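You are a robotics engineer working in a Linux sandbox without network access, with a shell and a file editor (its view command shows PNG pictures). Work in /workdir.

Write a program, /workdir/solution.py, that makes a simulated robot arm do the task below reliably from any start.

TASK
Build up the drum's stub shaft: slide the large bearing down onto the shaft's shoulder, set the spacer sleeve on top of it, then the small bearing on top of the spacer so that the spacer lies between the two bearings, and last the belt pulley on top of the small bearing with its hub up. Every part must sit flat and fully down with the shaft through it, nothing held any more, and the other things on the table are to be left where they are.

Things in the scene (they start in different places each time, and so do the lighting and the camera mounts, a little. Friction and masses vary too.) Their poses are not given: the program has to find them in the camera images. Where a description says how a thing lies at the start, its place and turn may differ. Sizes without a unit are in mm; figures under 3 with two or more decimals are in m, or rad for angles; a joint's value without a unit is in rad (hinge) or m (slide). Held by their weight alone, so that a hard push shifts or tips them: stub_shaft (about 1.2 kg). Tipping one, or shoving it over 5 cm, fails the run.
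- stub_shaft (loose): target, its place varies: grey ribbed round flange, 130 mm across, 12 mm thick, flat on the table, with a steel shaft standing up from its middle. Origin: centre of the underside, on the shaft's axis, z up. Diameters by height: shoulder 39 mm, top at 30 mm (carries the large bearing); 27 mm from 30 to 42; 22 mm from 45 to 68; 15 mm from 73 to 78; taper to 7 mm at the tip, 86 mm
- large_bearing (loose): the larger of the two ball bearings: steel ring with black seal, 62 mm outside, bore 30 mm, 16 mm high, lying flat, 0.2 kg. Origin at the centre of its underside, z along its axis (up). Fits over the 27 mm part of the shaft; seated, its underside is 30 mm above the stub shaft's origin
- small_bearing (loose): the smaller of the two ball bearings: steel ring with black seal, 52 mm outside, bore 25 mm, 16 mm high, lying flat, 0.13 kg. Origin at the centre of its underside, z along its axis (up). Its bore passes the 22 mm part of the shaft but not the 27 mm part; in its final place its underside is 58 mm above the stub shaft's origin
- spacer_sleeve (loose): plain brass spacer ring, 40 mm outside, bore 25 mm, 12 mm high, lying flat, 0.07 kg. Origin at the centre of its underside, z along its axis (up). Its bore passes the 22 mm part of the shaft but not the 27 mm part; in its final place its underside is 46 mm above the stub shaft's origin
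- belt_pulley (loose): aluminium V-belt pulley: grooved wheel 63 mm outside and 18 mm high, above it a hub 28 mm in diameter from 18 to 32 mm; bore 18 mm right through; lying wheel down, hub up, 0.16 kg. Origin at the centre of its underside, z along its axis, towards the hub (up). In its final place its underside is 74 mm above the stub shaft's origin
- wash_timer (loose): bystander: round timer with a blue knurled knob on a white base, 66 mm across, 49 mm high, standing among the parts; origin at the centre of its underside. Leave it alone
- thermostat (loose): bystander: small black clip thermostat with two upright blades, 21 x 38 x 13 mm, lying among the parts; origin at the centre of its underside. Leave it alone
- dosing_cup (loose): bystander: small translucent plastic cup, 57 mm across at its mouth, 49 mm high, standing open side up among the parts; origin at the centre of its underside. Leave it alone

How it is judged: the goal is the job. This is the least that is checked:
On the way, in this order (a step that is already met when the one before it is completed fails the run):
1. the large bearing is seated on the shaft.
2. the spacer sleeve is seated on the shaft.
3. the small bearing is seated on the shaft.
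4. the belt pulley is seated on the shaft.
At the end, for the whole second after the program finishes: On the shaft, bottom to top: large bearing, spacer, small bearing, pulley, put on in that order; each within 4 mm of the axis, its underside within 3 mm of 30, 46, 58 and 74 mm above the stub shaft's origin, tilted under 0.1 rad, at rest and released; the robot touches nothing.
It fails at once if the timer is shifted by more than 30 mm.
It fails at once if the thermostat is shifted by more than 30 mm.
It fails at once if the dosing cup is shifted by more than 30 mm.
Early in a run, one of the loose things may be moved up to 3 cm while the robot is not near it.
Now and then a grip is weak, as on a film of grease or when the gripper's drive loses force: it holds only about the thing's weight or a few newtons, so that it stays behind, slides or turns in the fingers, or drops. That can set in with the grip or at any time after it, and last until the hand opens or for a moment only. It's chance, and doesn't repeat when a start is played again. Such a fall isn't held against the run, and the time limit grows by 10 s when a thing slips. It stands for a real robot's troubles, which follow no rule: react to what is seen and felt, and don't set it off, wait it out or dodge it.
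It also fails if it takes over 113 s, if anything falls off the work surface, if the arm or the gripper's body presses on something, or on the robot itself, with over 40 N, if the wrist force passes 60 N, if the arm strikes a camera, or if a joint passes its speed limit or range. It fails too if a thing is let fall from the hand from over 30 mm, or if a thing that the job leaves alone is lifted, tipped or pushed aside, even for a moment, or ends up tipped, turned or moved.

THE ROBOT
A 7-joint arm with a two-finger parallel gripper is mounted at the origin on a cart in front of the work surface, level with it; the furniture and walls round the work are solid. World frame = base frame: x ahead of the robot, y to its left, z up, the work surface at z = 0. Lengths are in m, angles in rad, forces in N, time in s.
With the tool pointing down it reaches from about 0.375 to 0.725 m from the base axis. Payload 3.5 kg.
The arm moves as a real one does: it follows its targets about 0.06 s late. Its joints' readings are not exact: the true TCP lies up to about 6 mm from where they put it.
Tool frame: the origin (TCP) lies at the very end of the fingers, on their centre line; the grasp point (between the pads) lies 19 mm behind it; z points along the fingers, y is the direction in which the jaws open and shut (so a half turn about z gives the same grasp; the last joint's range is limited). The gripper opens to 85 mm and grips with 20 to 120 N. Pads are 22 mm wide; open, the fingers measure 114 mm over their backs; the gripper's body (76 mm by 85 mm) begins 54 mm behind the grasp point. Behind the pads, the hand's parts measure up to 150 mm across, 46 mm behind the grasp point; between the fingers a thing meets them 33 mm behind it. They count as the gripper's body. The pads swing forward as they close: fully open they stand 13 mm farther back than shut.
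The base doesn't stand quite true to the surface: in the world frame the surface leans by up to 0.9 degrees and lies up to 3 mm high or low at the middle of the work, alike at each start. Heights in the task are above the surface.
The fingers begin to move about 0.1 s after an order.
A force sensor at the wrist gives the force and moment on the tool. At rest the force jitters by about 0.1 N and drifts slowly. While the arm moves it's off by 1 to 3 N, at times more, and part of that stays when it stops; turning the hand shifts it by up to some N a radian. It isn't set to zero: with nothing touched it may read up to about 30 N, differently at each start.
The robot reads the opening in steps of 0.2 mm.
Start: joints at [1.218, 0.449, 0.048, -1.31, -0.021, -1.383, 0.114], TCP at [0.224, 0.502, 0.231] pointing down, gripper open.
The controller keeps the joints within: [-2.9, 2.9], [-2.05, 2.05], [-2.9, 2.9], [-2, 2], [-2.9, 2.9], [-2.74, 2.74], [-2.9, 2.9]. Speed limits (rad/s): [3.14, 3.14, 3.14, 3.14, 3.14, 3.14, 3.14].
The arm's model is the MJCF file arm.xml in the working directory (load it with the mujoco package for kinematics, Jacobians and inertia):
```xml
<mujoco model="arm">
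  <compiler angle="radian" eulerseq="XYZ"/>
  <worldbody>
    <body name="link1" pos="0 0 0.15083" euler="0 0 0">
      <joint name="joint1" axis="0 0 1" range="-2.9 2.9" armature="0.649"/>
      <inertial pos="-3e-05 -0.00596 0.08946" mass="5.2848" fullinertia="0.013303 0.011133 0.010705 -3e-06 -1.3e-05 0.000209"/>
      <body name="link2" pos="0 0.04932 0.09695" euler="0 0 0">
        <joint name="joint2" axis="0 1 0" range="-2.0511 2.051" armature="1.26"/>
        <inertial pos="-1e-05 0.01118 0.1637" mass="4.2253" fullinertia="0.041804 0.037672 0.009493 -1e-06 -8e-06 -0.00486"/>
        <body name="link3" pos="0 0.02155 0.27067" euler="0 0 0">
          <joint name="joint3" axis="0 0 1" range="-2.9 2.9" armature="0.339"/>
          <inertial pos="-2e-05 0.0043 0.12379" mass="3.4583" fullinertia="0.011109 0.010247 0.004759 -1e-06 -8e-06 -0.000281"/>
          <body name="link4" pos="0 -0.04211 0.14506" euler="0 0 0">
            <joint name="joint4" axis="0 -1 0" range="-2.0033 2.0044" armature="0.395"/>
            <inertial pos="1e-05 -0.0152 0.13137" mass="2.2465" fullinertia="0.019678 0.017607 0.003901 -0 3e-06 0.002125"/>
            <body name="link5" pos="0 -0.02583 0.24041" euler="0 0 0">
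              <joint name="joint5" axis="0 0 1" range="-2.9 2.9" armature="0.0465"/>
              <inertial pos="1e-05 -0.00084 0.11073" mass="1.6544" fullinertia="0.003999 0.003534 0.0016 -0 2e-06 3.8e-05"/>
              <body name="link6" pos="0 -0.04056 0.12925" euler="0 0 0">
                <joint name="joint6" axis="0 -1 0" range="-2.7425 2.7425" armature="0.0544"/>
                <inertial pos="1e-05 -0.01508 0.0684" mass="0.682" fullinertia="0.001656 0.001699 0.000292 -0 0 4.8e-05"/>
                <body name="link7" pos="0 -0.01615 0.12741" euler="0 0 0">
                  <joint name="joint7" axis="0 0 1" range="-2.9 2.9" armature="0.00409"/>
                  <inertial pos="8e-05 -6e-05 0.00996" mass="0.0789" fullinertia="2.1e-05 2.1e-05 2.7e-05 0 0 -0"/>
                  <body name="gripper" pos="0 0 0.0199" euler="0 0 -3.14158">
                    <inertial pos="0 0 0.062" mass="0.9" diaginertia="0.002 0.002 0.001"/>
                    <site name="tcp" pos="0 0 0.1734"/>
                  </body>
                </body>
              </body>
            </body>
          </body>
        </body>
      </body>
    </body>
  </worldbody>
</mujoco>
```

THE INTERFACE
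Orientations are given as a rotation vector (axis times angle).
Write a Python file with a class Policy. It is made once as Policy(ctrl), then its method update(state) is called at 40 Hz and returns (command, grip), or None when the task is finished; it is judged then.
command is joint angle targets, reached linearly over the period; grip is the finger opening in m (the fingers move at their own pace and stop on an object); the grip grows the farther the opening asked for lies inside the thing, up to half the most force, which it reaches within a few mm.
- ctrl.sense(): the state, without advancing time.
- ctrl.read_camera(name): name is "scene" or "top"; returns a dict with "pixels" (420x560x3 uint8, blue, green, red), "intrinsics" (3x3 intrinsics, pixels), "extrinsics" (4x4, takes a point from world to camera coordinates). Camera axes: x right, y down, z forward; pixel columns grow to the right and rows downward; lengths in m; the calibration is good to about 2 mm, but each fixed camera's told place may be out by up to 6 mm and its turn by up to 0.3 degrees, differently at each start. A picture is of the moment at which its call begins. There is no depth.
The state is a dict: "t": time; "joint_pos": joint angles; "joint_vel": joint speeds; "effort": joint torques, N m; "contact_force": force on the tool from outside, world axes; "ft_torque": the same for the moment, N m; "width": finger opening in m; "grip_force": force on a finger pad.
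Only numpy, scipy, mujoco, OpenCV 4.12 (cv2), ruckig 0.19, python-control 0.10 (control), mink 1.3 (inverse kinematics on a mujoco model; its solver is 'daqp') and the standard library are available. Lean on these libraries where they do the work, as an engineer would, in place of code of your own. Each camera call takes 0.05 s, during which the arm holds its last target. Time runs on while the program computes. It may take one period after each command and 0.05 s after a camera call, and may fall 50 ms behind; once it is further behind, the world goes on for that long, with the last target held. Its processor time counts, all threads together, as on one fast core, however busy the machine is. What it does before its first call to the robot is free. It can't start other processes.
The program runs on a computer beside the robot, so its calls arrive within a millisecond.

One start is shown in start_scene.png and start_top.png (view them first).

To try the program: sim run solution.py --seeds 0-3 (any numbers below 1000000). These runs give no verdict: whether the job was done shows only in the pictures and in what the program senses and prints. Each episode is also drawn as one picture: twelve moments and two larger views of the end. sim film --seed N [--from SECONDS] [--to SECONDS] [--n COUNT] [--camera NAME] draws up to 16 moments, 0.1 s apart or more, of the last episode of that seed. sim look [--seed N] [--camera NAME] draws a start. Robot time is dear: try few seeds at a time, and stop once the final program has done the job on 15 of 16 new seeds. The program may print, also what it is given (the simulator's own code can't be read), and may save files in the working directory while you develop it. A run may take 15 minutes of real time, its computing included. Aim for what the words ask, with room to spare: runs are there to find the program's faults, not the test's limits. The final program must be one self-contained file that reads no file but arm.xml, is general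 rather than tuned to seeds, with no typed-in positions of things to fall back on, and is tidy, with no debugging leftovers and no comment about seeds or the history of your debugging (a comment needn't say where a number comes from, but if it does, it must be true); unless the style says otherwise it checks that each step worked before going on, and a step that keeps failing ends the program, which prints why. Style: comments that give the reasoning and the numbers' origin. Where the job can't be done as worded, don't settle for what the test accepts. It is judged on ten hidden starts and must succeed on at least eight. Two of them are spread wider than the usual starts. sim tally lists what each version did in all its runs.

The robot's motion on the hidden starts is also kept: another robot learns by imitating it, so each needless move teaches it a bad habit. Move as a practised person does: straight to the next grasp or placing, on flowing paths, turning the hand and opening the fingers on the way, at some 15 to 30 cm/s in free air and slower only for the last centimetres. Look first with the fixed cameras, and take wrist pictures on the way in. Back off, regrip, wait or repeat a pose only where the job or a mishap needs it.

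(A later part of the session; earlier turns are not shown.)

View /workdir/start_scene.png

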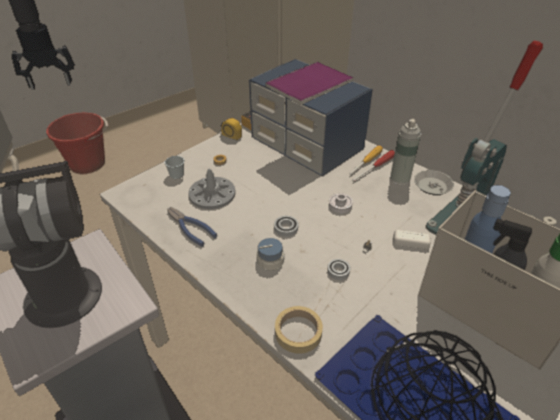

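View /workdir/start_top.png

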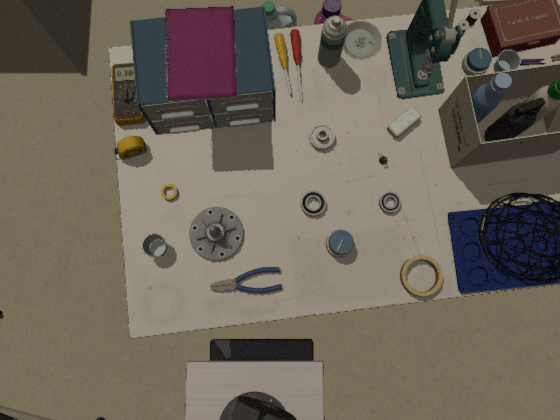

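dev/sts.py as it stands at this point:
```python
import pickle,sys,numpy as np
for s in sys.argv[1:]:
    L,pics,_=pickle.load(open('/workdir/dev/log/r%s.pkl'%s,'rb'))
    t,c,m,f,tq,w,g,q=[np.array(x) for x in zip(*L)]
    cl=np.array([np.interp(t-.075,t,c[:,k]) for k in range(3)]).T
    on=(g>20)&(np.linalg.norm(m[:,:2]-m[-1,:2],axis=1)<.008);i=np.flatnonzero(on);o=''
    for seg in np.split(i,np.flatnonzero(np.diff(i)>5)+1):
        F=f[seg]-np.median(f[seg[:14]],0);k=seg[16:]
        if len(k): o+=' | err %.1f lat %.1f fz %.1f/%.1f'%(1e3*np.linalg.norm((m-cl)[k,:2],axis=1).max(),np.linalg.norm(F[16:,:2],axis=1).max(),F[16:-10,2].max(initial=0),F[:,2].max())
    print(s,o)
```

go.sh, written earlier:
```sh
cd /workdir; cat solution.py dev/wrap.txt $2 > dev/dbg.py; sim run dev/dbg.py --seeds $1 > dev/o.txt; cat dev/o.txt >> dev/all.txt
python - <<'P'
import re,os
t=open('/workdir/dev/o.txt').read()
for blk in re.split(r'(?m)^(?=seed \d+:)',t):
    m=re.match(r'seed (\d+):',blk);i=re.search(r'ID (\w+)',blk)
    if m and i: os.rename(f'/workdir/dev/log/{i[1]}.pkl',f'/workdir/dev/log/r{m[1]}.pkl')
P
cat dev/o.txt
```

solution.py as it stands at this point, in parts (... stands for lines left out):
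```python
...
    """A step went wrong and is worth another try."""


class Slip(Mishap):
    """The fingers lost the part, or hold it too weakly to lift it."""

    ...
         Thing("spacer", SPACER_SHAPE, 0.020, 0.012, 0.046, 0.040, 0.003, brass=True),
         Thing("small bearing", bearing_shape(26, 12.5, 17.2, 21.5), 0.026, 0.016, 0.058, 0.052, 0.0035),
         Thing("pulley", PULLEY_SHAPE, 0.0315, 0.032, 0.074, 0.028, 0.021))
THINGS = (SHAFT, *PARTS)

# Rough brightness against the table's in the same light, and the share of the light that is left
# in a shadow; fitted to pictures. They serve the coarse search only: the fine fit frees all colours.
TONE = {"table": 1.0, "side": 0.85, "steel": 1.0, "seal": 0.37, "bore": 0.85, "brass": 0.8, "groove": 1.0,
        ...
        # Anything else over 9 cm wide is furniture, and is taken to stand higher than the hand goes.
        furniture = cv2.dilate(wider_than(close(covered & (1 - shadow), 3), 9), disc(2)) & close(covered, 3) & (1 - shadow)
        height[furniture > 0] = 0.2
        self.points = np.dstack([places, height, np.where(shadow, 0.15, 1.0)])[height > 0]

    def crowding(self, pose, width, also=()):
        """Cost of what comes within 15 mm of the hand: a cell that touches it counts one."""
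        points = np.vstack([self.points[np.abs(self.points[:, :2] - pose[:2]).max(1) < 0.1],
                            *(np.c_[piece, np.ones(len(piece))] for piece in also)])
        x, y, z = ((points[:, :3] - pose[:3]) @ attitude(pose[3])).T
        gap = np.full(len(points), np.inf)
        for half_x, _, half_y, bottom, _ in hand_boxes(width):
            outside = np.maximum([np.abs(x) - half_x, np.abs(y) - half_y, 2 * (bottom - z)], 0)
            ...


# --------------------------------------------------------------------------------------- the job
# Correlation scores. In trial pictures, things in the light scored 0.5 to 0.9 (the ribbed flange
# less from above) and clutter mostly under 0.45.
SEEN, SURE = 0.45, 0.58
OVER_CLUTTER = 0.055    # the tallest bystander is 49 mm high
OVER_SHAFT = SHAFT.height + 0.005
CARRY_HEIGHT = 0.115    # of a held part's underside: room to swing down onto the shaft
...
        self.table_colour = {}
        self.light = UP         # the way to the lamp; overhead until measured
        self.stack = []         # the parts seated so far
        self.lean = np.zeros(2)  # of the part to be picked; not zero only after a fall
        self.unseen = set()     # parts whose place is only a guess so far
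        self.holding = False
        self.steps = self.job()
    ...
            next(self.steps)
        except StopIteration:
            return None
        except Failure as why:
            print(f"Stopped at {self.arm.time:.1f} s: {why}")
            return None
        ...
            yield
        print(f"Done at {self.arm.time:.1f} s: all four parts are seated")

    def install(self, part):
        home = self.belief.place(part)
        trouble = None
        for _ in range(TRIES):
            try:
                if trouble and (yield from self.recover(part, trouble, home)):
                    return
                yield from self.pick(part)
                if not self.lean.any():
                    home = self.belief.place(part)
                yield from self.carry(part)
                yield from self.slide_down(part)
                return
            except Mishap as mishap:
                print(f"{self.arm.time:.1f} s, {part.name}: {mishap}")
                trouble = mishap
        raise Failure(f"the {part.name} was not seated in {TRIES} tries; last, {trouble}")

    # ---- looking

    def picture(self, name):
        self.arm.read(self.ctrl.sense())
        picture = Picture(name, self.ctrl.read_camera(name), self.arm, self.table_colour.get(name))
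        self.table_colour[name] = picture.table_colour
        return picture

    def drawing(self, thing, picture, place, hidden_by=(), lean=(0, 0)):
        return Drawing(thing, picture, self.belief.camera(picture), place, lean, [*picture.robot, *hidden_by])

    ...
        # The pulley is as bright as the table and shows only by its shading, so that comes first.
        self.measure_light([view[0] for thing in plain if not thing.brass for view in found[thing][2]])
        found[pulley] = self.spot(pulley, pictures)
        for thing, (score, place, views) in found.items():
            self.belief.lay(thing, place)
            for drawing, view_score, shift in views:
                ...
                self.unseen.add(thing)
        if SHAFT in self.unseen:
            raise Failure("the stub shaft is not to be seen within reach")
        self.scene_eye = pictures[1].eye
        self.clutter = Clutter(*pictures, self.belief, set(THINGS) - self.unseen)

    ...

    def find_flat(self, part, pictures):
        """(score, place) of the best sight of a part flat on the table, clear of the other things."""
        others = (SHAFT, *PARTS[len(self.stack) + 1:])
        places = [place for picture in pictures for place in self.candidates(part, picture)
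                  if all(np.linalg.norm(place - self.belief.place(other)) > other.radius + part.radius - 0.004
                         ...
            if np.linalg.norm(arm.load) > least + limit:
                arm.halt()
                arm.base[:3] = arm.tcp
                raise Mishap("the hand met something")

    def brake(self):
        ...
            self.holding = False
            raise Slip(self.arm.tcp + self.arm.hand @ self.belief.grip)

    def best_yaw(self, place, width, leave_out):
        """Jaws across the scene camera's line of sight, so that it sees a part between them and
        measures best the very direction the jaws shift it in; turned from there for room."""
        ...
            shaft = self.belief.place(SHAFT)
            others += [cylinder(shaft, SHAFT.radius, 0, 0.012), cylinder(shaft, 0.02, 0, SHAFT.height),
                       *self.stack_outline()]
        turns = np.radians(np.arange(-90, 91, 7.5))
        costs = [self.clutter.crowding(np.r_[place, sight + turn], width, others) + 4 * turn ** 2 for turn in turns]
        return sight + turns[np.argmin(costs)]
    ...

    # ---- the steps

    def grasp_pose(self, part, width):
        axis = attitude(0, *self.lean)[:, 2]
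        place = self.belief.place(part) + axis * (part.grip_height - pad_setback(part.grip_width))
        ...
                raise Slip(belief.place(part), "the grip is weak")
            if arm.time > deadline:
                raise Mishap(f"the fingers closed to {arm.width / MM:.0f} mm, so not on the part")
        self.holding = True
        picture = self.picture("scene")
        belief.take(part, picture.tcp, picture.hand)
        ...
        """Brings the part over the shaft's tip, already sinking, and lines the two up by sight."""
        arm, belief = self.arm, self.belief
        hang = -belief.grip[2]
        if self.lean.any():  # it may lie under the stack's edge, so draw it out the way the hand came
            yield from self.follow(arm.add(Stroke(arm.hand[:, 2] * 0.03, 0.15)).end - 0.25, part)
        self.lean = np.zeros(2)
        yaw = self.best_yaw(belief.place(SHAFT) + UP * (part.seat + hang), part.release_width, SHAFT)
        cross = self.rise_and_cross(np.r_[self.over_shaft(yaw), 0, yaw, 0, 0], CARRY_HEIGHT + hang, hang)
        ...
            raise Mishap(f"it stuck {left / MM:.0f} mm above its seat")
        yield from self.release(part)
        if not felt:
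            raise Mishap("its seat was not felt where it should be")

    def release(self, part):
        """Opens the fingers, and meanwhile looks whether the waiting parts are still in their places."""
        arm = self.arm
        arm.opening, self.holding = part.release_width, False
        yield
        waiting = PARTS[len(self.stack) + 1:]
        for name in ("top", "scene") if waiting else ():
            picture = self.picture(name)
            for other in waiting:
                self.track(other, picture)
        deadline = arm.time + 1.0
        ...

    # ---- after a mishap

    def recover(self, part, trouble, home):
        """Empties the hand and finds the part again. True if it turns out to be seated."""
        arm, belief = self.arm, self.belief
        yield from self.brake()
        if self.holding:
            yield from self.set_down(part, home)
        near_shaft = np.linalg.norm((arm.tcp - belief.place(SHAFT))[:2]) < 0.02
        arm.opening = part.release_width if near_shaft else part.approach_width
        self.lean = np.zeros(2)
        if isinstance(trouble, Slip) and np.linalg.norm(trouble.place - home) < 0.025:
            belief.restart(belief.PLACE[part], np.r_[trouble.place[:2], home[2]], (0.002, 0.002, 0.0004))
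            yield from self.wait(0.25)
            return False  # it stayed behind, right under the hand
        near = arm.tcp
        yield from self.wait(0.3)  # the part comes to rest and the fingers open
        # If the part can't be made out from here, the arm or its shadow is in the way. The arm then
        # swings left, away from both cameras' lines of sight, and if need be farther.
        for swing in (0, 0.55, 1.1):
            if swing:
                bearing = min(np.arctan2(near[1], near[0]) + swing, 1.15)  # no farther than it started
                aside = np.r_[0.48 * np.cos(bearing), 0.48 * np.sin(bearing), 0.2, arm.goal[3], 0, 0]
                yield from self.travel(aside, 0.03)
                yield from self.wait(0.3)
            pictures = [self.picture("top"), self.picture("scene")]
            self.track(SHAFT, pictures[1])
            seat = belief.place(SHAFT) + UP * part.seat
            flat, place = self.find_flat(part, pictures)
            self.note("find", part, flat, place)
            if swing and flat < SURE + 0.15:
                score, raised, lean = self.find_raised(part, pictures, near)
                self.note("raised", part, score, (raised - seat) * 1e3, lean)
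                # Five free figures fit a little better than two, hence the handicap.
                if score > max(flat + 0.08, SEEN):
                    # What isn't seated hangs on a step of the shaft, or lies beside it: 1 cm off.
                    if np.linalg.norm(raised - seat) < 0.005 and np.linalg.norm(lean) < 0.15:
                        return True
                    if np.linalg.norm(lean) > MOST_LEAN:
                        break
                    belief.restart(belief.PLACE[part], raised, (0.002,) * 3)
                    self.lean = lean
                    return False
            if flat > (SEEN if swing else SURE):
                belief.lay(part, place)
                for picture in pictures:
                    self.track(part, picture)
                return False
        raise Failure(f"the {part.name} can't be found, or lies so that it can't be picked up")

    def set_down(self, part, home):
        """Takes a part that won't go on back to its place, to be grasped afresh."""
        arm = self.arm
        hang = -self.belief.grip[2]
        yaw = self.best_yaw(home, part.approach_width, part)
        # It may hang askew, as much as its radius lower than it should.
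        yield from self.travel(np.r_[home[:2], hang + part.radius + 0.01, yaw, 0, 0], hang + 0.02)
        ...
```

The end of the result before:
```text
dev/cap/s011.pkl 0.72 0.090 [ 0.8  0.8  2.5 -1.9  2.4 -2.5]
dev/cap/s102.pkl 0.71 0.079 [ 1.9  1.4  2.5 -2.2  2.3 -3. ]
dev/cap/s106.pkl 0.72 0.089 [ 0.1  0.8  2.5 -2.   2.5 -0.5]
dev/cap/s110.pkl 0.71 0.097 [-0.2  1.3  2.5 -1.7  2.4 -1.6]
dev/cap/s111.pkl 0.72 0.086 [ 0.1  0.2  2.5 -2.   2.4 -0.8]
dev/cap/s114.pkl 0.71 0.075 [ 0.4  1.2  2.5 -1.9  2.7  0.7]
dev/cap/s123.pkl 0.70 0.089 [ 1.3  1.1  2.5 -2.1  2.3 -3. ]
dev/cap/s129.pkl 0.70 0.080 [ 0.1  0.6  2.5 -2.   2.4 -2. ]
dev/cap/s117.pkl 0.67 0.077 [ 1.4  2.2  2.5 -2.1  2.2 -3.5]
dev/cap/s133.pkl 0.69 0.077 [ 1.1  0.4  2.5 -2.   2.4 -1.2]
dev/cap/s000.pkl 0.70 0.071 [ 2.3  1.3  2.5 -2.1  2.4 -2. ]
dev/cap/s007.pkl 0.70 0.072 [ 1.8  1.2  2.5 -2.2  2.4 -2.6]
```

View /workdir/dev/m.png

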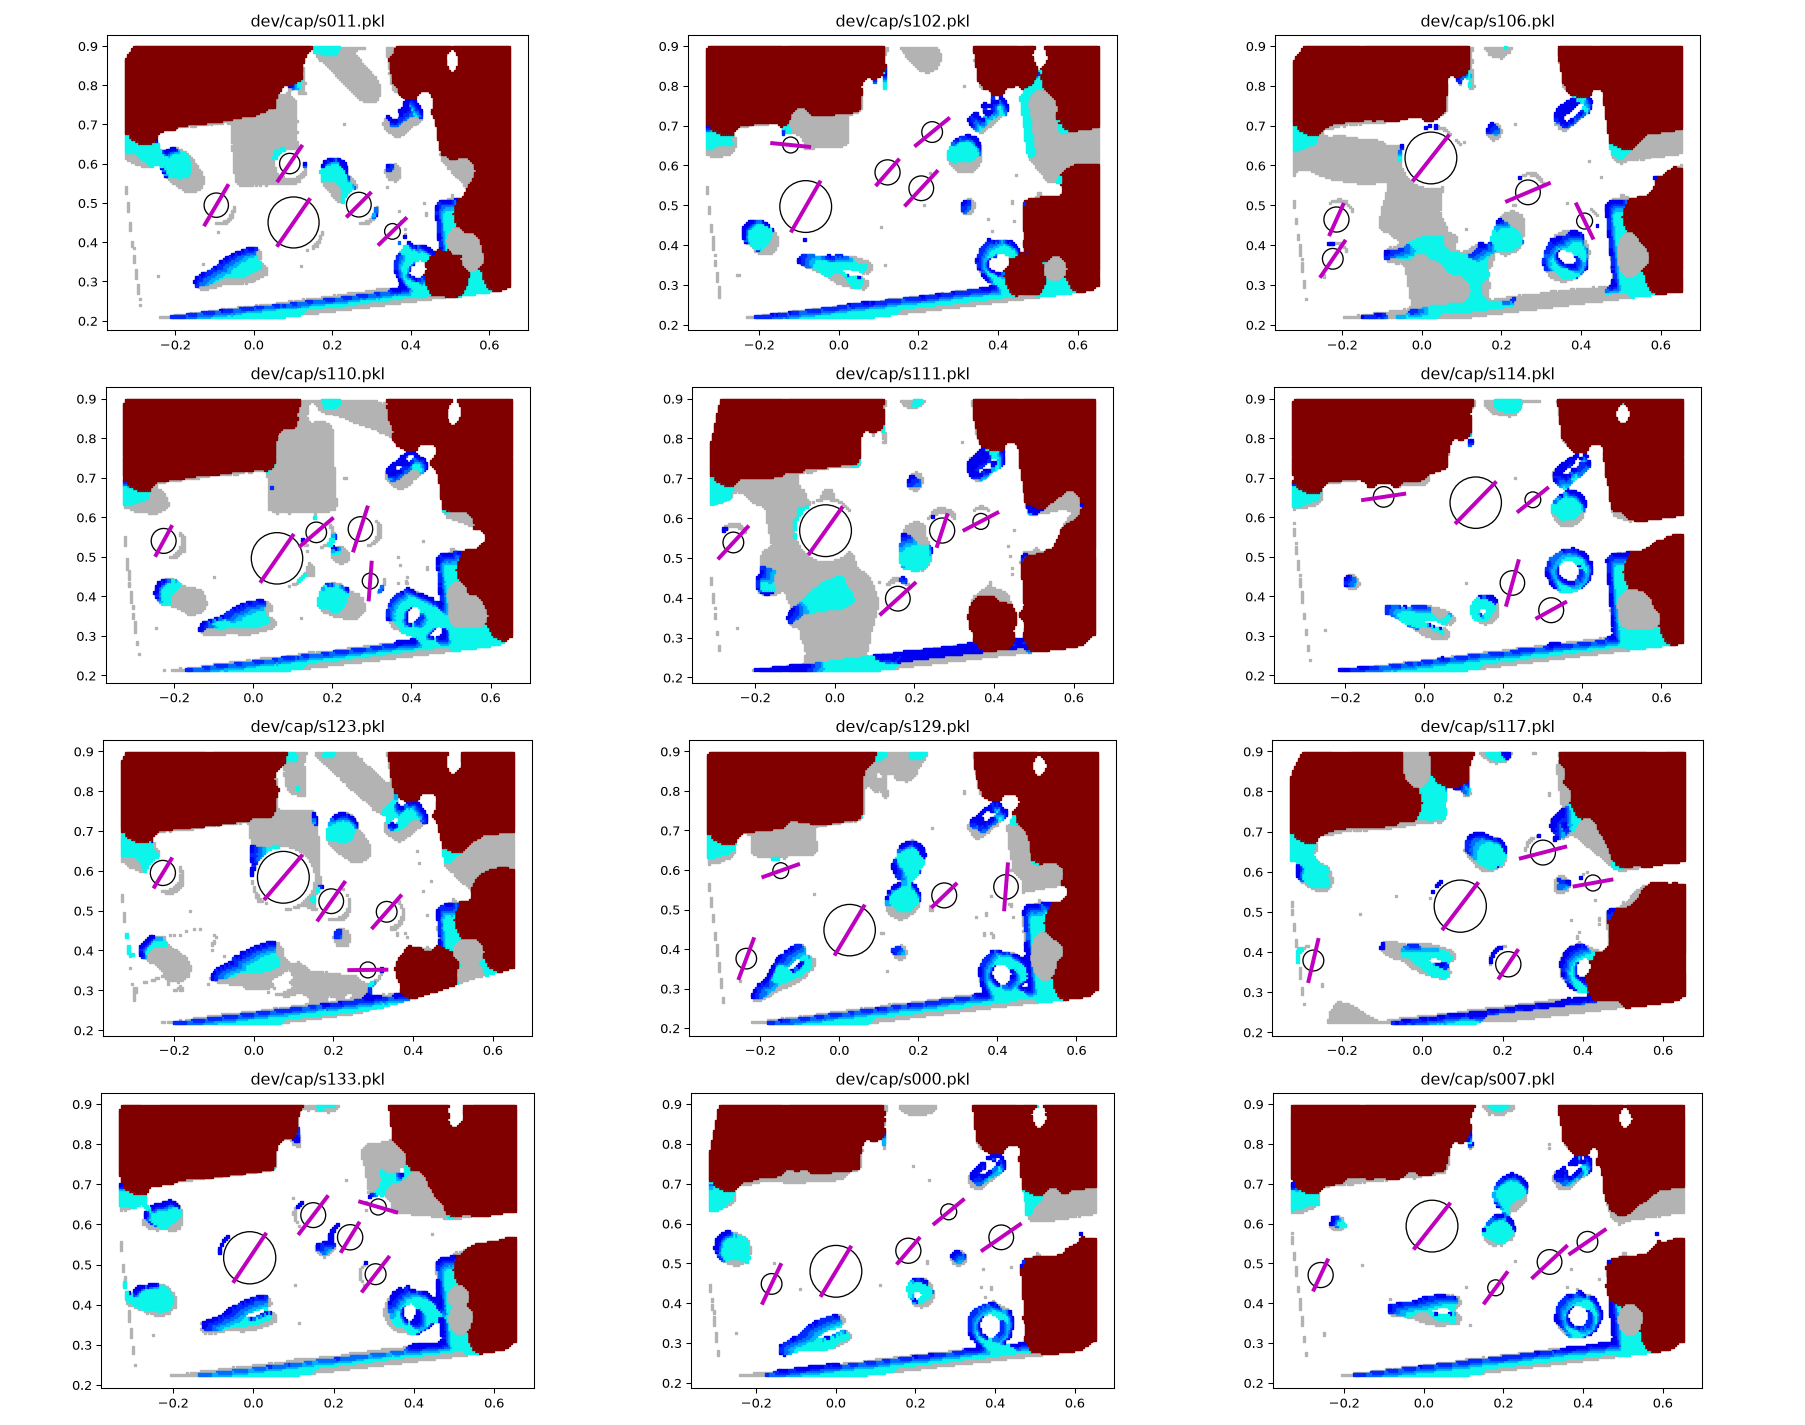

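```bash
cd /workdir; python - <<'E'
s=open('solution.py').read()
def rep(a,b):
    global s
    assert s.count(a)==1,(s.count(a),a)
    s=s.replace(a,b)
def between(a,b,new):
    global s
    i=s.index(a);j=s.index(b,i);s=s[:i]+new+s[j:]
rep("np.where(shadow, 0.15, 1.0)","np.where(shadow, 0.08, 1.0)")
between("    def crowding(","        gap = np.full",'''    def add(self, points):
        self.points = np.vstack([self.points, self.weighed(points)])

    @staticmethod
    def weighed(points):
        """Points on outlines lie sparser than the grid and are surely solid, so they count more."""
        return np.c_[points, np.full(len(points), 5.0)]

    def crowding(self, pose, width, also=()):
        """Cost of what comes within 15 mm of the hand: a cell that touches it counts its weight."""
        points = np.vstack([self.points[np.abs(self.points[:, :2] - pose[:2]).max(1) < 0.1],
                            *map(self.weighed, also)])
        x, y, z = ((points[:, :3] - pose[:3]) @ attitude(pose[3])).T
''')
rep('''class Slip(Mishap):''','''class Bump(Mishap):
    """The wrist felt something where nothing should be."""


class Slip(Mishap):''')
rep('raise Mishap("the hand met something")','raise Bump("the hand met something")')
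rep("SEEN, SURE = 0.45, 0.58\nOVER_CLUTTER = 0.055    # the tallest bystander is 49 mm high\n","SEEN, SURE = 0.45, 0.58\n")
rep("THINGS = (SHAFT, *PARTS)\n","THINGS = (SHAFT, *PARTS)\nOVER_CLUTTER = 0.055  # the tallest bystander is 49 mm high\n")
between("# Correlation scores.","SEEN, SURE",'''# Correlation scores. In trial pictures, things in the light scored 0.6 to 0.9 and clutter up to 0.5.
''')
between("    def install(","    # ---- looking",'''    def install(self, part):
        if part in self.unseen:
            yield from self.search(part)
        home = self.belief.place(part)  # a free, flat place to which it can go back
        trouble = None
        for _ in range(TRIES):
            try:
                if trouble and (yield from self.recover(part, trouble, home)):
                    print(f"{self.arm.time:.1f} s, {part.name}: seen to be seated")
                    return
                yield from self.pick(part)
                if self.lean is None:
                    home = self.belief.place(part)
                yield from self.carry(part)
                yield from self.slide_down(part)
                return
            except Mishap as mishap:
                print(f"{self.arm.time:.1f} s, {part.name}: {mishap}")
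                trouble = mishap
        raise Failure(f"the {part.name} was not seated in {TRIES} tries; in the last, {trouble}")

    @property
    def waiting(self):
        """The parts after the present one whose places are known."""
        return [part for part in PARTS[len(self.stack) + 1:] if part not in self.unseen]

''')
rep("        self.lean = np.zeros(2)  # of the part to be picked; not zero only after a fall\n","        self.lean = None        # of the present part, if it has fallen onto something\n")
rep("        except Failure as why:","        except (Failure, Mishap) as why:")
between("        for thing, (score, place, views) in found.items():","        self.scene_eye = pictures",'''        for thing, (_, place, views) in found.items():
            self.belief.lay(thing, place)
            views = [(drawing, *drawing.search(7, self.light)) for drawing, _, _ in views]
            if np.mean([score for _, score, _ in views]) < (SEEN if thing is SHAFT else SURE):
                self.unseen.add(thing)  # perhaps in the arm's shadow, which will move
                continue
            for drawing, score, shift in views:
                if score > SEEN:
                    self.belief.see(thing, drawing.picture, drawing.refine(shift), 0.15)
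        if SHAFT in self.unseen:
            raise Failure("the stub shaft is not to be seen within reach")
''')
rep("others = (SHAFT, *PARTS[len(self.stack) + 1:])","others = (SHAFT, *self.waiting)")
between("    def best_yaw(","        turns = np.radians",'''    def best_yaw(self, place, width, at_shaft=False):
        """Jaws across the scene camera's line of sight, so that it sees a part between them and
        measures best the very direction the jaws shift it in; turned from there for room."""
        sight = np.arctan2(*(place - self.scene_eye)[1::-1])
        others = [cylinder(self.belief.place(part), part.radius, 0, part.height) for part in self.waiting]
        if not at_shaft:
            shaft = self.belief.place(SHAFT)
            others += [cylinder(shaft, SHAFT.radius, 0, 0.012), cylinder(shaft, 0.02, 0, SHAFT.height),
                       *self.stack_outline()]
''')
between("    def grasp_pose(","        self.holding = True",'''    def grasp_pose(self, part):
        lean = np.zeros(2) if self.lean is None else self.lean
        axis = attitude(0, *lean)[:, 2]
        place = self.belief.place(part) + axis * (part.grip_height - pad_setback(part.grip_width))
        yaw = self.best_yaw(place, part.approach_width)
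        if np.linalg.norm(lean) > 0.12:  # jaws level, or the lower finger would meet the table
            yaw += (np.arctan2(axis[1], axis[0]) - yaw + np.pi / 2) % np.pi - np.pi / 2
        return np.r_[place, yaw, lean]

    def approach(self, part):
        """Brings the open fingers astride the part."""
        arm, belief = self.arm, self.belief
        pose = self.grasp_pose(part)
        # The fast move ends with the fingertips 3 cm above the part; the slow one overlaps its end.
        stand_off = part.height + 0.03 - part.grip_height \\
            + pad_setback(part.grip_width) - pad_setback(part.approach_width)
        above = pose + np.r_[attitude(0, *pose[4:])[:, 2] * stand_off, 0, 0, 0]
        if np.linalg.norm(above[:2] - arm.goal[:2]) < 0.006:  # already over it, after a slip
            above[2] = np.clip(arm.goal[2], pose[2], above[2])
        lowest = 0.05 * np.linalg.norm(pose[4:]) - pad_setback(min(part.approach_width, arm.opening))
        yield from self.travel(above, lowest, part.approach_width)

        if self.lean is None:  # a last look, as it may have been moved since
            self.track(part, self.picture("scene"))
            if np.linalg.norm(belief.place(part)[:2] - pose[:2]) > 0.006:
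                pose = self.grasp_pose(part)
                shift = arm.add(Stroke((pose - arm.goal[:6]) * (1, 1, 0, 1, 0, 0), 0.15))
                yield from self.follow(shift.end - 0.3)
            pose[:2] = belief.place(part)[:2]
        try:
            last = arm.add(Stroke(pose[:3] - arm.goal[:3], NEAR_SPEED))
            yield from self.follow(last.end - 0.08, limit=8.0)  # the fingers take 0.1 s to start
        except Bump:
            arm.base[2] += 0.0015
            # Beside a fallen part, the fingertips may just have met what it lies on.
            if self.lean is None or np.linalg.norm(arm.tcp - pose[:3]) > 0.005:
                tips = np.outer((-1, 1), arm.hand[:, 1]) * (arm.width / 2 + 0.007)
                self.clutter.add(arm.tcp + tips + 0.02 * UP)  # so the next try turns the hand
                raise

    def pick(self, part):
        arm, belief = self.arm, self.belief
        yield from self.approach(part)
        arm.opening = part.grip_width - 0.008
        deadline = arm.time + 0.6  # closing takes 0.3 s, and a sound grip reads 60 N
        while arm.grip_force < 25 or arm.width > part.grip_width + 0.002:
            yield
            if arm.load[2] > 12.0:  # the pads swing forward as they close
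                arm.base[2] += 0.0006
            if arm.time > deadline and abs(arm.width - part.grip_width) < 0.004:
                raise Slip(belief.place(part), "the grip is weak")
            if arm.time > deadline:
                raise Mishap(f"the fingers closed to {arm.width / MM:.0f} mm, so not on the part")
''')
rep("        if self.lean.any():  # it may lie","        if self.lean is not None:  # it may lie")
rep("        self.lean = np.zeros(2)\n        yaw = self.best_yaw(belief.place(SHAFT) + UP * (part.seat + hang), part.release_width, SHAFT)",
    "        self.lean = None\n        yaw = self.best_yaw(belief.place(SHAFT) + UP * (part.seat + hang), part.release_width, at_shaft=True)")
rep('''        waiting = PARTS[len(self.stack) + 1:]
        for name in ("top", "scene") if waiting else ():''','''        for name in ("top", "scene") if self.waiting else ():''')
rep("for other in waiting:","for other in self.waiting:")
rep('''            raise Mishap("its seat was not felt where it should be")
''','''            raise Mishap("its seat was not felt where it should be")
        print(f"{arm.time:.1f} s, {part.name}: seated, felt {left / MM:+.1f} mm from the height expected")
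''')
between("    def recover(","    def set_down(",'''    def recover(self, part, trouble, home):
        """Empties the hand and finds the part again. True if it turns out to be seated."""
        arm, belief = self.arm, self.belief
        yield from self.brake()
        if self.holding:
            yield from self.set_down(part, home)
        near_shaft = np.linalg.norm((arm.tcp - belief.place(SHAFT))[:2]) < 0.02
        arm.opening = part.release_width if near_shaft else part.approach_width
        self.lean = None
        yield from self.wait(0.3)  # the part comes to rest and the fingers open
        if isinstance(trouble, Slip) and np.linalg.norm(trouble.place - home) < 0.025:
            belief.restart(belief.PLACE[part], np.r_[trouble.place[:2], home[2]], (0.002, 0.002, 0.0004))
            return False  # it stayed behind, right under the hand
        return (yield from self.search(part, fell_near=arm.tcp))

    def search(self, part, fell_near=None):
        """Finds a part whose place isn't known. True if it is on its seat."""
        arm, belief = self.arm, self.belief
        bearing = np.arctan2(arm.tcp[1], arm.tcp[0])
        # If the part can't be made out from here, the arm or its shadow is in the way. The arm then
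        # swings left, away from both cameras' lines of sight, at most to where it started.
        for swing in (0, 0.55, 1.1):
            if swing:
                aside = attitude(min(bearing + swing, 1.15)) @ (0.48, 0, 0.2)
                yield from self.travel(np.r_[aside, arm.goal[3], 0, 0], 0.03)
                yield from self.wait(0.3)
            pictures = [self.picture("top"), self.picture("scene")]
            for picture in pictures:
                self.track(SHAFT, picture)
            flat, place = self.find_flat(part, pictures)
            self.note("find", part, flat, place)
            if swing and fell_near is not None and flat < SURE + 0.15:
                score, raised, lean = self.find_raised(part, pictures, fell_near)
                off_seat = np.linalg.norm(raised - belief.place(SHAFT) - UP * part.seat)
                self.note("raised", part, score, off_seat, raised * 1e3, lean)
                # Five free figures fit a little better than two, hence the handicap.
                if score > max(flat + 0.08, SEEN):
                    if off_seat < 0.004 and np.linalg.norm(lean) < 0.15:
                        return True
                    if np.linalg.norm(lean) > MOST_LEAN:
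                        break
                    belief.restart(belief.PLACE[part], raised, (0.002,) * 3)
                    self.lean = lean
                    return False
            if flat > (SEEN if swing > 1 else SURE):
                belief.lay(part, place)
                for picture in pictures:
                    self.track(part, picture)
                return False
        raise Failure(f"the {part.name} can't be found, or lies on its side or upside down")

''')
rep("self.best_yaw(home, part.approach_width, part)","self.best_yaw(home, part.approach_width)")
open('solution.py','w').write(s)
E
sed -i 's/def search(s,reach,tone=TONE):/def search(s,reach,light):/; s/search(reach,tone)/search(reach,light)/; s/tone is TONE/light is not None/; s/arm.time>.3/arm.time>1.5/' dev/wrap.txt
for s in 111 114 117 102; do bash dev/go.sh $s | grep -vE ' (survey|seat) |track stub'; done; python dev/sts.py 111 114 117 102
```

```text
seed 111: ran (29.94 s, 0.87 s of it while the program computed)
  peaks (forces smoothed over 0.04 s; joint_speed as a share of its limit): {'wrist_N': 16.27, 'joint_speed': 0.32}
  printed:
      3.82 track large bearing scene 0.905 [0 0] 1 grip [0. 0. 0.]
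      4.89 held large bearing scene 0.856 [ 0.59 -0.03] 0.551 grip [0.14 0.   0.04]
      6.62 held large bearing scene 0.8 [-0.2   0.66] 0.754 grip [ 0.24 -0.01  0.09]
      8.69 track spacer top 0.836 [0 0] 1 grip [ 0.72  0.13 -0.37]
      8.69 track small bearing top 0 [-18 -18] 0 grip [ 0.72  0.13 -0.37]
      8.69 track pulley top 0.64 [  2 -11] 1 grip [ 0.72  0.13 -0.37]
      8.69 MOVED pulley [26.34 -7.33  0.  ] grip [ 0.72  0.13 -0.37]
      8.74 track spacer scene 0.817 [0 0] 1 grip [ 0.72  0.13 -0.37]
      8.74 track small bearing scene 0.871 [0 0] 1 grip [ 0.71  0.13 -0.37]
      8.74 track pulley scene 0.709 [0 0] 1 grip [ 0.71  0.13 -0.37]
    8.8 s, large bearing: seated, felt -0.1 mm from the height expected
      10.97 track spacer scene 0.818 [0 0] 1 grip [ 0.75  0.13 -0.36]
      12.04 held spacer scene 0.833 [0.4  0.02] 0.53 grip [ 0.03  0.   -1.84]
      14.24 held spacer scene 0.826 [-0.36  0.09] 0.611 grip [ 0.66 -0.03 -1.81]
      15.97 track small bearing top 0 [-18 -18] 0 grip [ 1.21  0.39 -1.86]
      15.97 track pulley top 0.649 [0 0] 1 grip [ 1.21  0.39 -1.86]
      16.02 track small bearing scene 0.875 [0 0] 1 grip [ 1.21  0.39 -1.86]
      16.02 track pulley scene 0.695 [0 0] 1 grip [ 1.21  0.39 -1.86]
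    16.1 s, spacer: seated, felt -0.2 mm from the height expected
      17.62 track small bearing scene 0.859 [0 0] 1 grip [ 1.22  0.39 -1.85]
      18.72 held small bearing scene 0.7 [-0.03 -0.19] 0.639 grip [-0.07  0.   -0.61]
      20.34 held small bearing scene 0.679 [-0.   -0.17] 0.699 grip [ 0.11  0.   -0.53]
      21.79 track pulley top 0.64 [0 0] 1 grip [ 0.38 -0.   -0.4 ]
      21.84 track pulley scene 0.696 [0 0] 1 grip [ 0.39 -0.   -0.4 ]
    21.9 s, small bearing: seated, felt -0.1 mm from the height expected
      23.57 track pulley scene 0.689 [0 0] 1 grip [ 0.4 -0.  -0.4]
      24.69 held pulley scene 0.644 [ 0.05 -0.14] 0.6 grip [ -0.5    0.   -20.79]
      26.54 held pulley scene 0.507 [0.45 0.3 ] 0.67 grip [ -0.36  -0.   -20.73]
    27.8 s, pulley: seated, felt -0.4 mm from the height expected
    Done at 28.5 s: all four parts are seated
    ID 8ab0b2b2 robot [-0.05  0.04  3.24 -1.9   1.38 -2.19] shaft [0.57 0.03 0.  ]
seed 111 drawn, picture: /workdir/pics/film_67_111.png
1 run
seed 114: ran (28.45 s, 0.9 s of it while the program computed)
  peaks (forces smoothed over 0.04 s; joint_speed as a share of its limit): {'wrist_N': 18.96, 'joint_speed': 0.4}
  printed:
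      4.05 track large bearing scene 0.865 [0 0] 1 grip [0. 0. 0.]
      5.12 held large bearing scene 0.813 [-1.88  0.49] 0.515 grip [ 0.11  0.   -0.29]
      6.72 held large bearing scene 0.699 [-0.47  0.81] 0.76 grip [ 0.33  0.02 -0.33]
      8.78 track spacer top 0.818 [  0 -10] 1 grip [-1.62  0.05 -0.83]
      8.78 MOVED spacer [25.61 -0.85  0.  ] grip [-1.62  0.05 -0.83]
      8.78 track small bearing top 0 [-18 -18] 0 grip [-1.62  0.05 -0.83]
      8.78 track pulley top 0.818 [0 0] 1 grip [-1.62  0.05 -0.83]
      8.82 track spacer scene 0.782 [0 0] 1 grip [-1.62  0.05 -0.83]
      8.82 track small bearing scene 0.9 [0 0] 1 grip [-1.66  0.06 -0.82]
      8.82 track pulley scene 0.894 [0 0] 1 grip [-1.65  0.06 -0.82]
    8.9 s, large bearing: seated, felt +0.0 mm from the height expected
      10.15 track spacer scene 0.775 [0 0] 1 grip [-1.66  0.05 -0.81]
      11.22 held spacer scene 0.79 [-0.13 -0.24] 0.558 grip [-0.01  0.   -1.86]
      12.53 held spacer scene 0.791 [-0.11 -0.44] 0.618 grip [-0.01  0.02 -1.76]
      14.22 track small bearing top 0 [-18 -18] 0 grip [ 0.17  0.21 -1.45]
      14.22 track pulley top 0.824 [0 0] 1 grip [ 0.17  0.21 -1.45]
      14.28 track small bearing scene 0.9 [0 0] 1 grip [ 0.17  0.21 -1.45]
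      14.28 track pulley scene 0.894 [0 0] 1 grip [ 0.17  0.21 -1.45]
    14.4 s, spacer: seated, felt +0.3 mm from the height expected
      15.88 track small bearing scene 0.732 [0 0] 0.937 grip [ 0.17  0.21 -1.45]
      16.98 held small bearing scene 0.791 [0.44 0.01] 0.324 grip [ 0.12  0.   -0.64]
      18.65 held small bearing scene 0.628 [-0.11 -0.58] 0.675 grip [ 1.06 -0.02 -0.61]
      20.07 track pulley top 0.828 [0 0] 1 grip [ 2.05  0.14 -0.25]
      20.12 track pulley scene 0.895 [0 0] 1 grip [ 2.05  0.14 -0.25]
    20.2 s, small bearing: seated, felt +0.3 mm from the height expected
      21.95 track pulley scene 0.482 [0 0] 0.981 grip [ 2.05  0.13 -0.25]
      23.07 held pulley scene 0.49 [ 0.13 -0.01] 0.486 grip [ -0.01   0.   -20.86]
      25.05 held pulley scene 0.376 [0 0] 0.648 grip [  0.17  -0.01 -20.85]
    26.3 s, pulley: seated, felt -0.0 mm from the height expected
    Done at 27.1 s: all four parts are seated
    ID e523e6fa robot [ 0.1   1.65  2.35 -3.83  4.22 -0.67] shaft [ 0.64 -0.13  0.  ]
seed 114 drawn, picture: /workdir/pics/film_68_114.png
1 run
seed 117: ran (30.38 s, 0.78 s of it while the program computed)
  peaks (forces smoothed over 0.04 s; joint_speed as a share of its limit): {'wrist_N': 17.0, 'joint_speed': 0.32}
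  printed:
      4.56 track large bearing scene 0.886 [0 0] 0.982 grip [0. 0. 0.]
      5.63 held large bearing scene 0.849 [-0.48 -0.29] 0.549 grip [-0.03  0.   -0.45]
      7.28 held large bearing scene 0.714 [-0.95 -0.33] 0.728 grip [-0.02  0.01 -0.43]
      9.36 track spacer top 0.816 [0 0] 1 grip [ 3.27  0.28 -0.38]
      9.36 track small bearing top 0 [-18 -18] 0 grip [ 3.27  0.28 -0.38]
      9.36 track pulley top 0.814 [0 0] 1 grip [ 3.27  0.28 -0.38]
      9.41 track spacer scene 0.809 [0 0] 1 grip [ 3.29  0.28 -0.38]
      9.41 track small bearing scene 0.79 [2 3] 1 grip [ 3.3   0.28 -0.38]
      9.41 MOVED small bearing [ -3.44 -17.11   0.  ] grip [ 3.3   0.28 -0.38]
      9.41 track pulley scene 0.576 [0 0] 1 grip [ 3.3   0.28 -0.38]
    9.5 s, large bearing: seated, felt -0.2 mm from the height expected
      11.43 track spacer scene 0.815 [0 0] 0.987 grip [ 3.32  0.28 -0.38]
      12.51 held spacer scene 0.802 [ 0.29 -0.06] 0.324 grip [-0.05  0.   -1.88]
      14.51 held spacer scene 0.854 [-0.3   0.01] 0.582 grip [-0.44 -0.01 -1.86]
      16.23 track small bearing top 0 [-18 -18] 0 grip [-0.46  0.37 -1.84]
      16.23 track pulley top 0.819 [0 0] 1 grip [-0.46  0.37 -1.84]
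      16.28 track small bearing scene 0.846 [0 0] 1 grip [-0.46  0.37 -1.84]
      16.28 track pulley scene 0.578 [0 0] 1 grip [-0.46  0.37 -1.84]
    16.4 s, spacer: seated, felt -0.2 mm from the height expected
      18.41 track small bearing scene 0.792 [0 0] 1 grip [-0.46  0.37 -1.85]
      19.51 held small bearing scene 0.569 [-0.5   0.12] 0.659 grip [ 0.19  0.   -0.64]
      21.66 held small bearing scene 0.488 [ 0.02 -0.06] 0.651 grip [ 0.54  0.04 -0.66]
      23.11 track pulley top 0.819 [0 0] 1 grip [ 0.71  0.01 -0.63]
      23.16 track pulley scene 0.579 [0 0] 1 grip [ 0.71  0.01 -0.63]
    23.3 s, small bearing: seated, felt -0.0 mm from the height expected
      24.46 track pulley scene 0.581 [0 0] 1 grip [ 0.7   0.01 -0.62]
      25.58 held pulley scene 0.515 [-0.2 -0. ] 0.571 grip [ -0.09   0.   -20.8 ]
      27.03 held pulley scene 0.328 [-1  0] 0.65 grip [ -0.09   0.03 -20.8 ]
    28.3 s, pulley: seated, felt +0.3 mm from the height expected
    Done at 29.0 s: all four parts are seated
    ID 5758a244 robot [ 1.16  2.31  3.12 -4.22  2.41 -2.54] shaft [ 0.52 -0.1   0.  ]
seed 117 drawn, picture: /workdir/pics/film_69_117.png
1 run
seed 102: ran (31.65 s, 0.78 s of it while the program computed)
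  peaks (forces smoothed over 0.04 s; joint_speed as a share of its limit): {'wrist_N': 17.55, 'joint_speed': 0.32}
  printed:
      4.08 track large bearing scene 0.704 [-5  5] 1 grip [0. 0. 0.]
      4.08 MOVED large bearing [-21.86  -4.82   0.  ] grip [0. 0. 0.]
      5.38 held large bearing scene 0.828 [ 0.23 -0.17] 0.619 grip [-1.01  0.   -0.16]
      7.22 held large bearing scene 0.811 [-0.13 -0.05] 0.756 grip [-0.83 -0.   -0.1 ]
      9.28 track spacer top 0 [-18 -18] 0.0208 grip [-0.56  0.1  -0.06]
      9.28 track small bearing top 0.868 [0 0] 1 grip [-0.56  0.1  -0.06]
      9.28 track pulley top 0.868 [0 0] 1 grip [-0.56  0.1  -0.06]
      9.32 track spacer scene 0.729 [ 0 -1] 1 grip [-0.56  0.1  -0.06]
      9.32 track small bearing scene 0.854 [0 0] 1 grip [-0.57  0.1  -0.06]
      9.32 track pulley scene 0.889 [0 0] 1 grip [-0.56  0.1  -0.06]
    9.4 s, large bearing: seated, felt +0.3 mm from the height expected
      10.70 track spacer scene 0.727 [ 0 -1] 1 grip [-0.55  0.1  -0.06]
      11.78 held spacer scene 0.76 [-0.65 -0.4 ] 0.474 grip [-0.49  0.   -1.75]
      13.10 held spacer scene 0.765 [ 0.09 -0.88] 0.628 grip [-2.68  0.05 -1.57]
      14.78 track small bearing top 0.866 [0 0] 1 grip [-1.58 -0.23 -0.87]
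      14.78 track pulley top 0.834 [0 0] 1 grip [-1.58 -0.23 -0.86]
      14.82 track small bearing scene 0.853 [0 0] 1 grip [-1.58 -0.23 -0.86]
      14.82 track pulley scene 0.879 [0 0] 1 grip [-1.58 -0.23 -0.86]
    14.9 s, spacer: seated, felt +0.6 mm from the height expected
      16.93 track small bearing scene 0.718 [0 0] 1 grip [-1.58 -0.23 -0.86]
      18.02 held small bearing scene 0.6 [0.21 0.34] 0.599 grip [ 0.01  0.   -0.56]
    18.4 s, small bearing: it slipped out of the fingers
      19.52 track small bearing scene 0.589 [-1  0] 1 grip [ 0.03 -0.03 -0.69]
      20.62 held small bearing scene 0.649 [-0.03  0.16] 0.599 grip [ 0.07  0.   -0.45]
      22.73 held small bearing scene 0.651 [-0.16 -0.27] 0.692 grip [-0.04  0.   -0.51]
      24.18 track pulley top 0.825 [0 0] 1 grip [ 0.38  0.21 -0.33]
      24.23 track pulley scene 0.875 [0 0] 1 grip [ 0.39  0.22 -0.33]
    24.3 s, small bearing: seated, felt -0.0 mm from the height expected
      25.65 track pulley scene 0.624 [ 0 -1] 1 grip [ 0.39  0.22 -0.33]
      26.77 held pulley scene 0.348 [0 0] 0.618 grip [ -0.6    0.   -20.76]
      28.35 held pulley scene 0.461 [ 0.04 -1.36] 0.653 grip [ -0.59   0.   -20.76]
    29.5 s, pulley: seated, felt +0.9 mm from the height expected
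    Done at 30.2 s: all four parts are seated
    ID deab9089 robot [ 1.85  2.73  2.32 -2.05  2.63 -0.93] shaft [0.5  0.08 0.  ]
seed 102 drawn, picture: /workdir/pics/film_70_102.png
1 run
111  | err 1.3 lat 0.9 fz 0.6/9.2 | err 0.4 lat 1.2 fz 0.3/7.6 | err 2.0 lat 1.6 fz 0.8/6.7 | err 0.7 lat 0.6 fz 0.6/7.4
114  | err 1.2 lat 1.0 fz 0.4/5.4 | err 0.6 lat 1.1 fz 0.4/5.6 | err 2.2 lat 1.0 fz 0.3/5.1 | err 0.7 lat 2.0 fz 0.3/7.8
117  | err 1.1 lat 0.7 fz 0.5/8.0 | err 0.3 lat 1.6 fz 0.6/8.2 | err 2.3 lat 0.8 fz 0.3/9.7 | err 0.5 lat 1.0 fz 0.3/8.7
102  | err 0.3 lat 0.9 fz 0.4/11.7 | err 1.5 lat 2.8 fz 0.7/11.0 | err 0.8 lat 1.0 fz 0.4/8.9 | err 1.2 lat 6.3 fz 2.5/8.7
```

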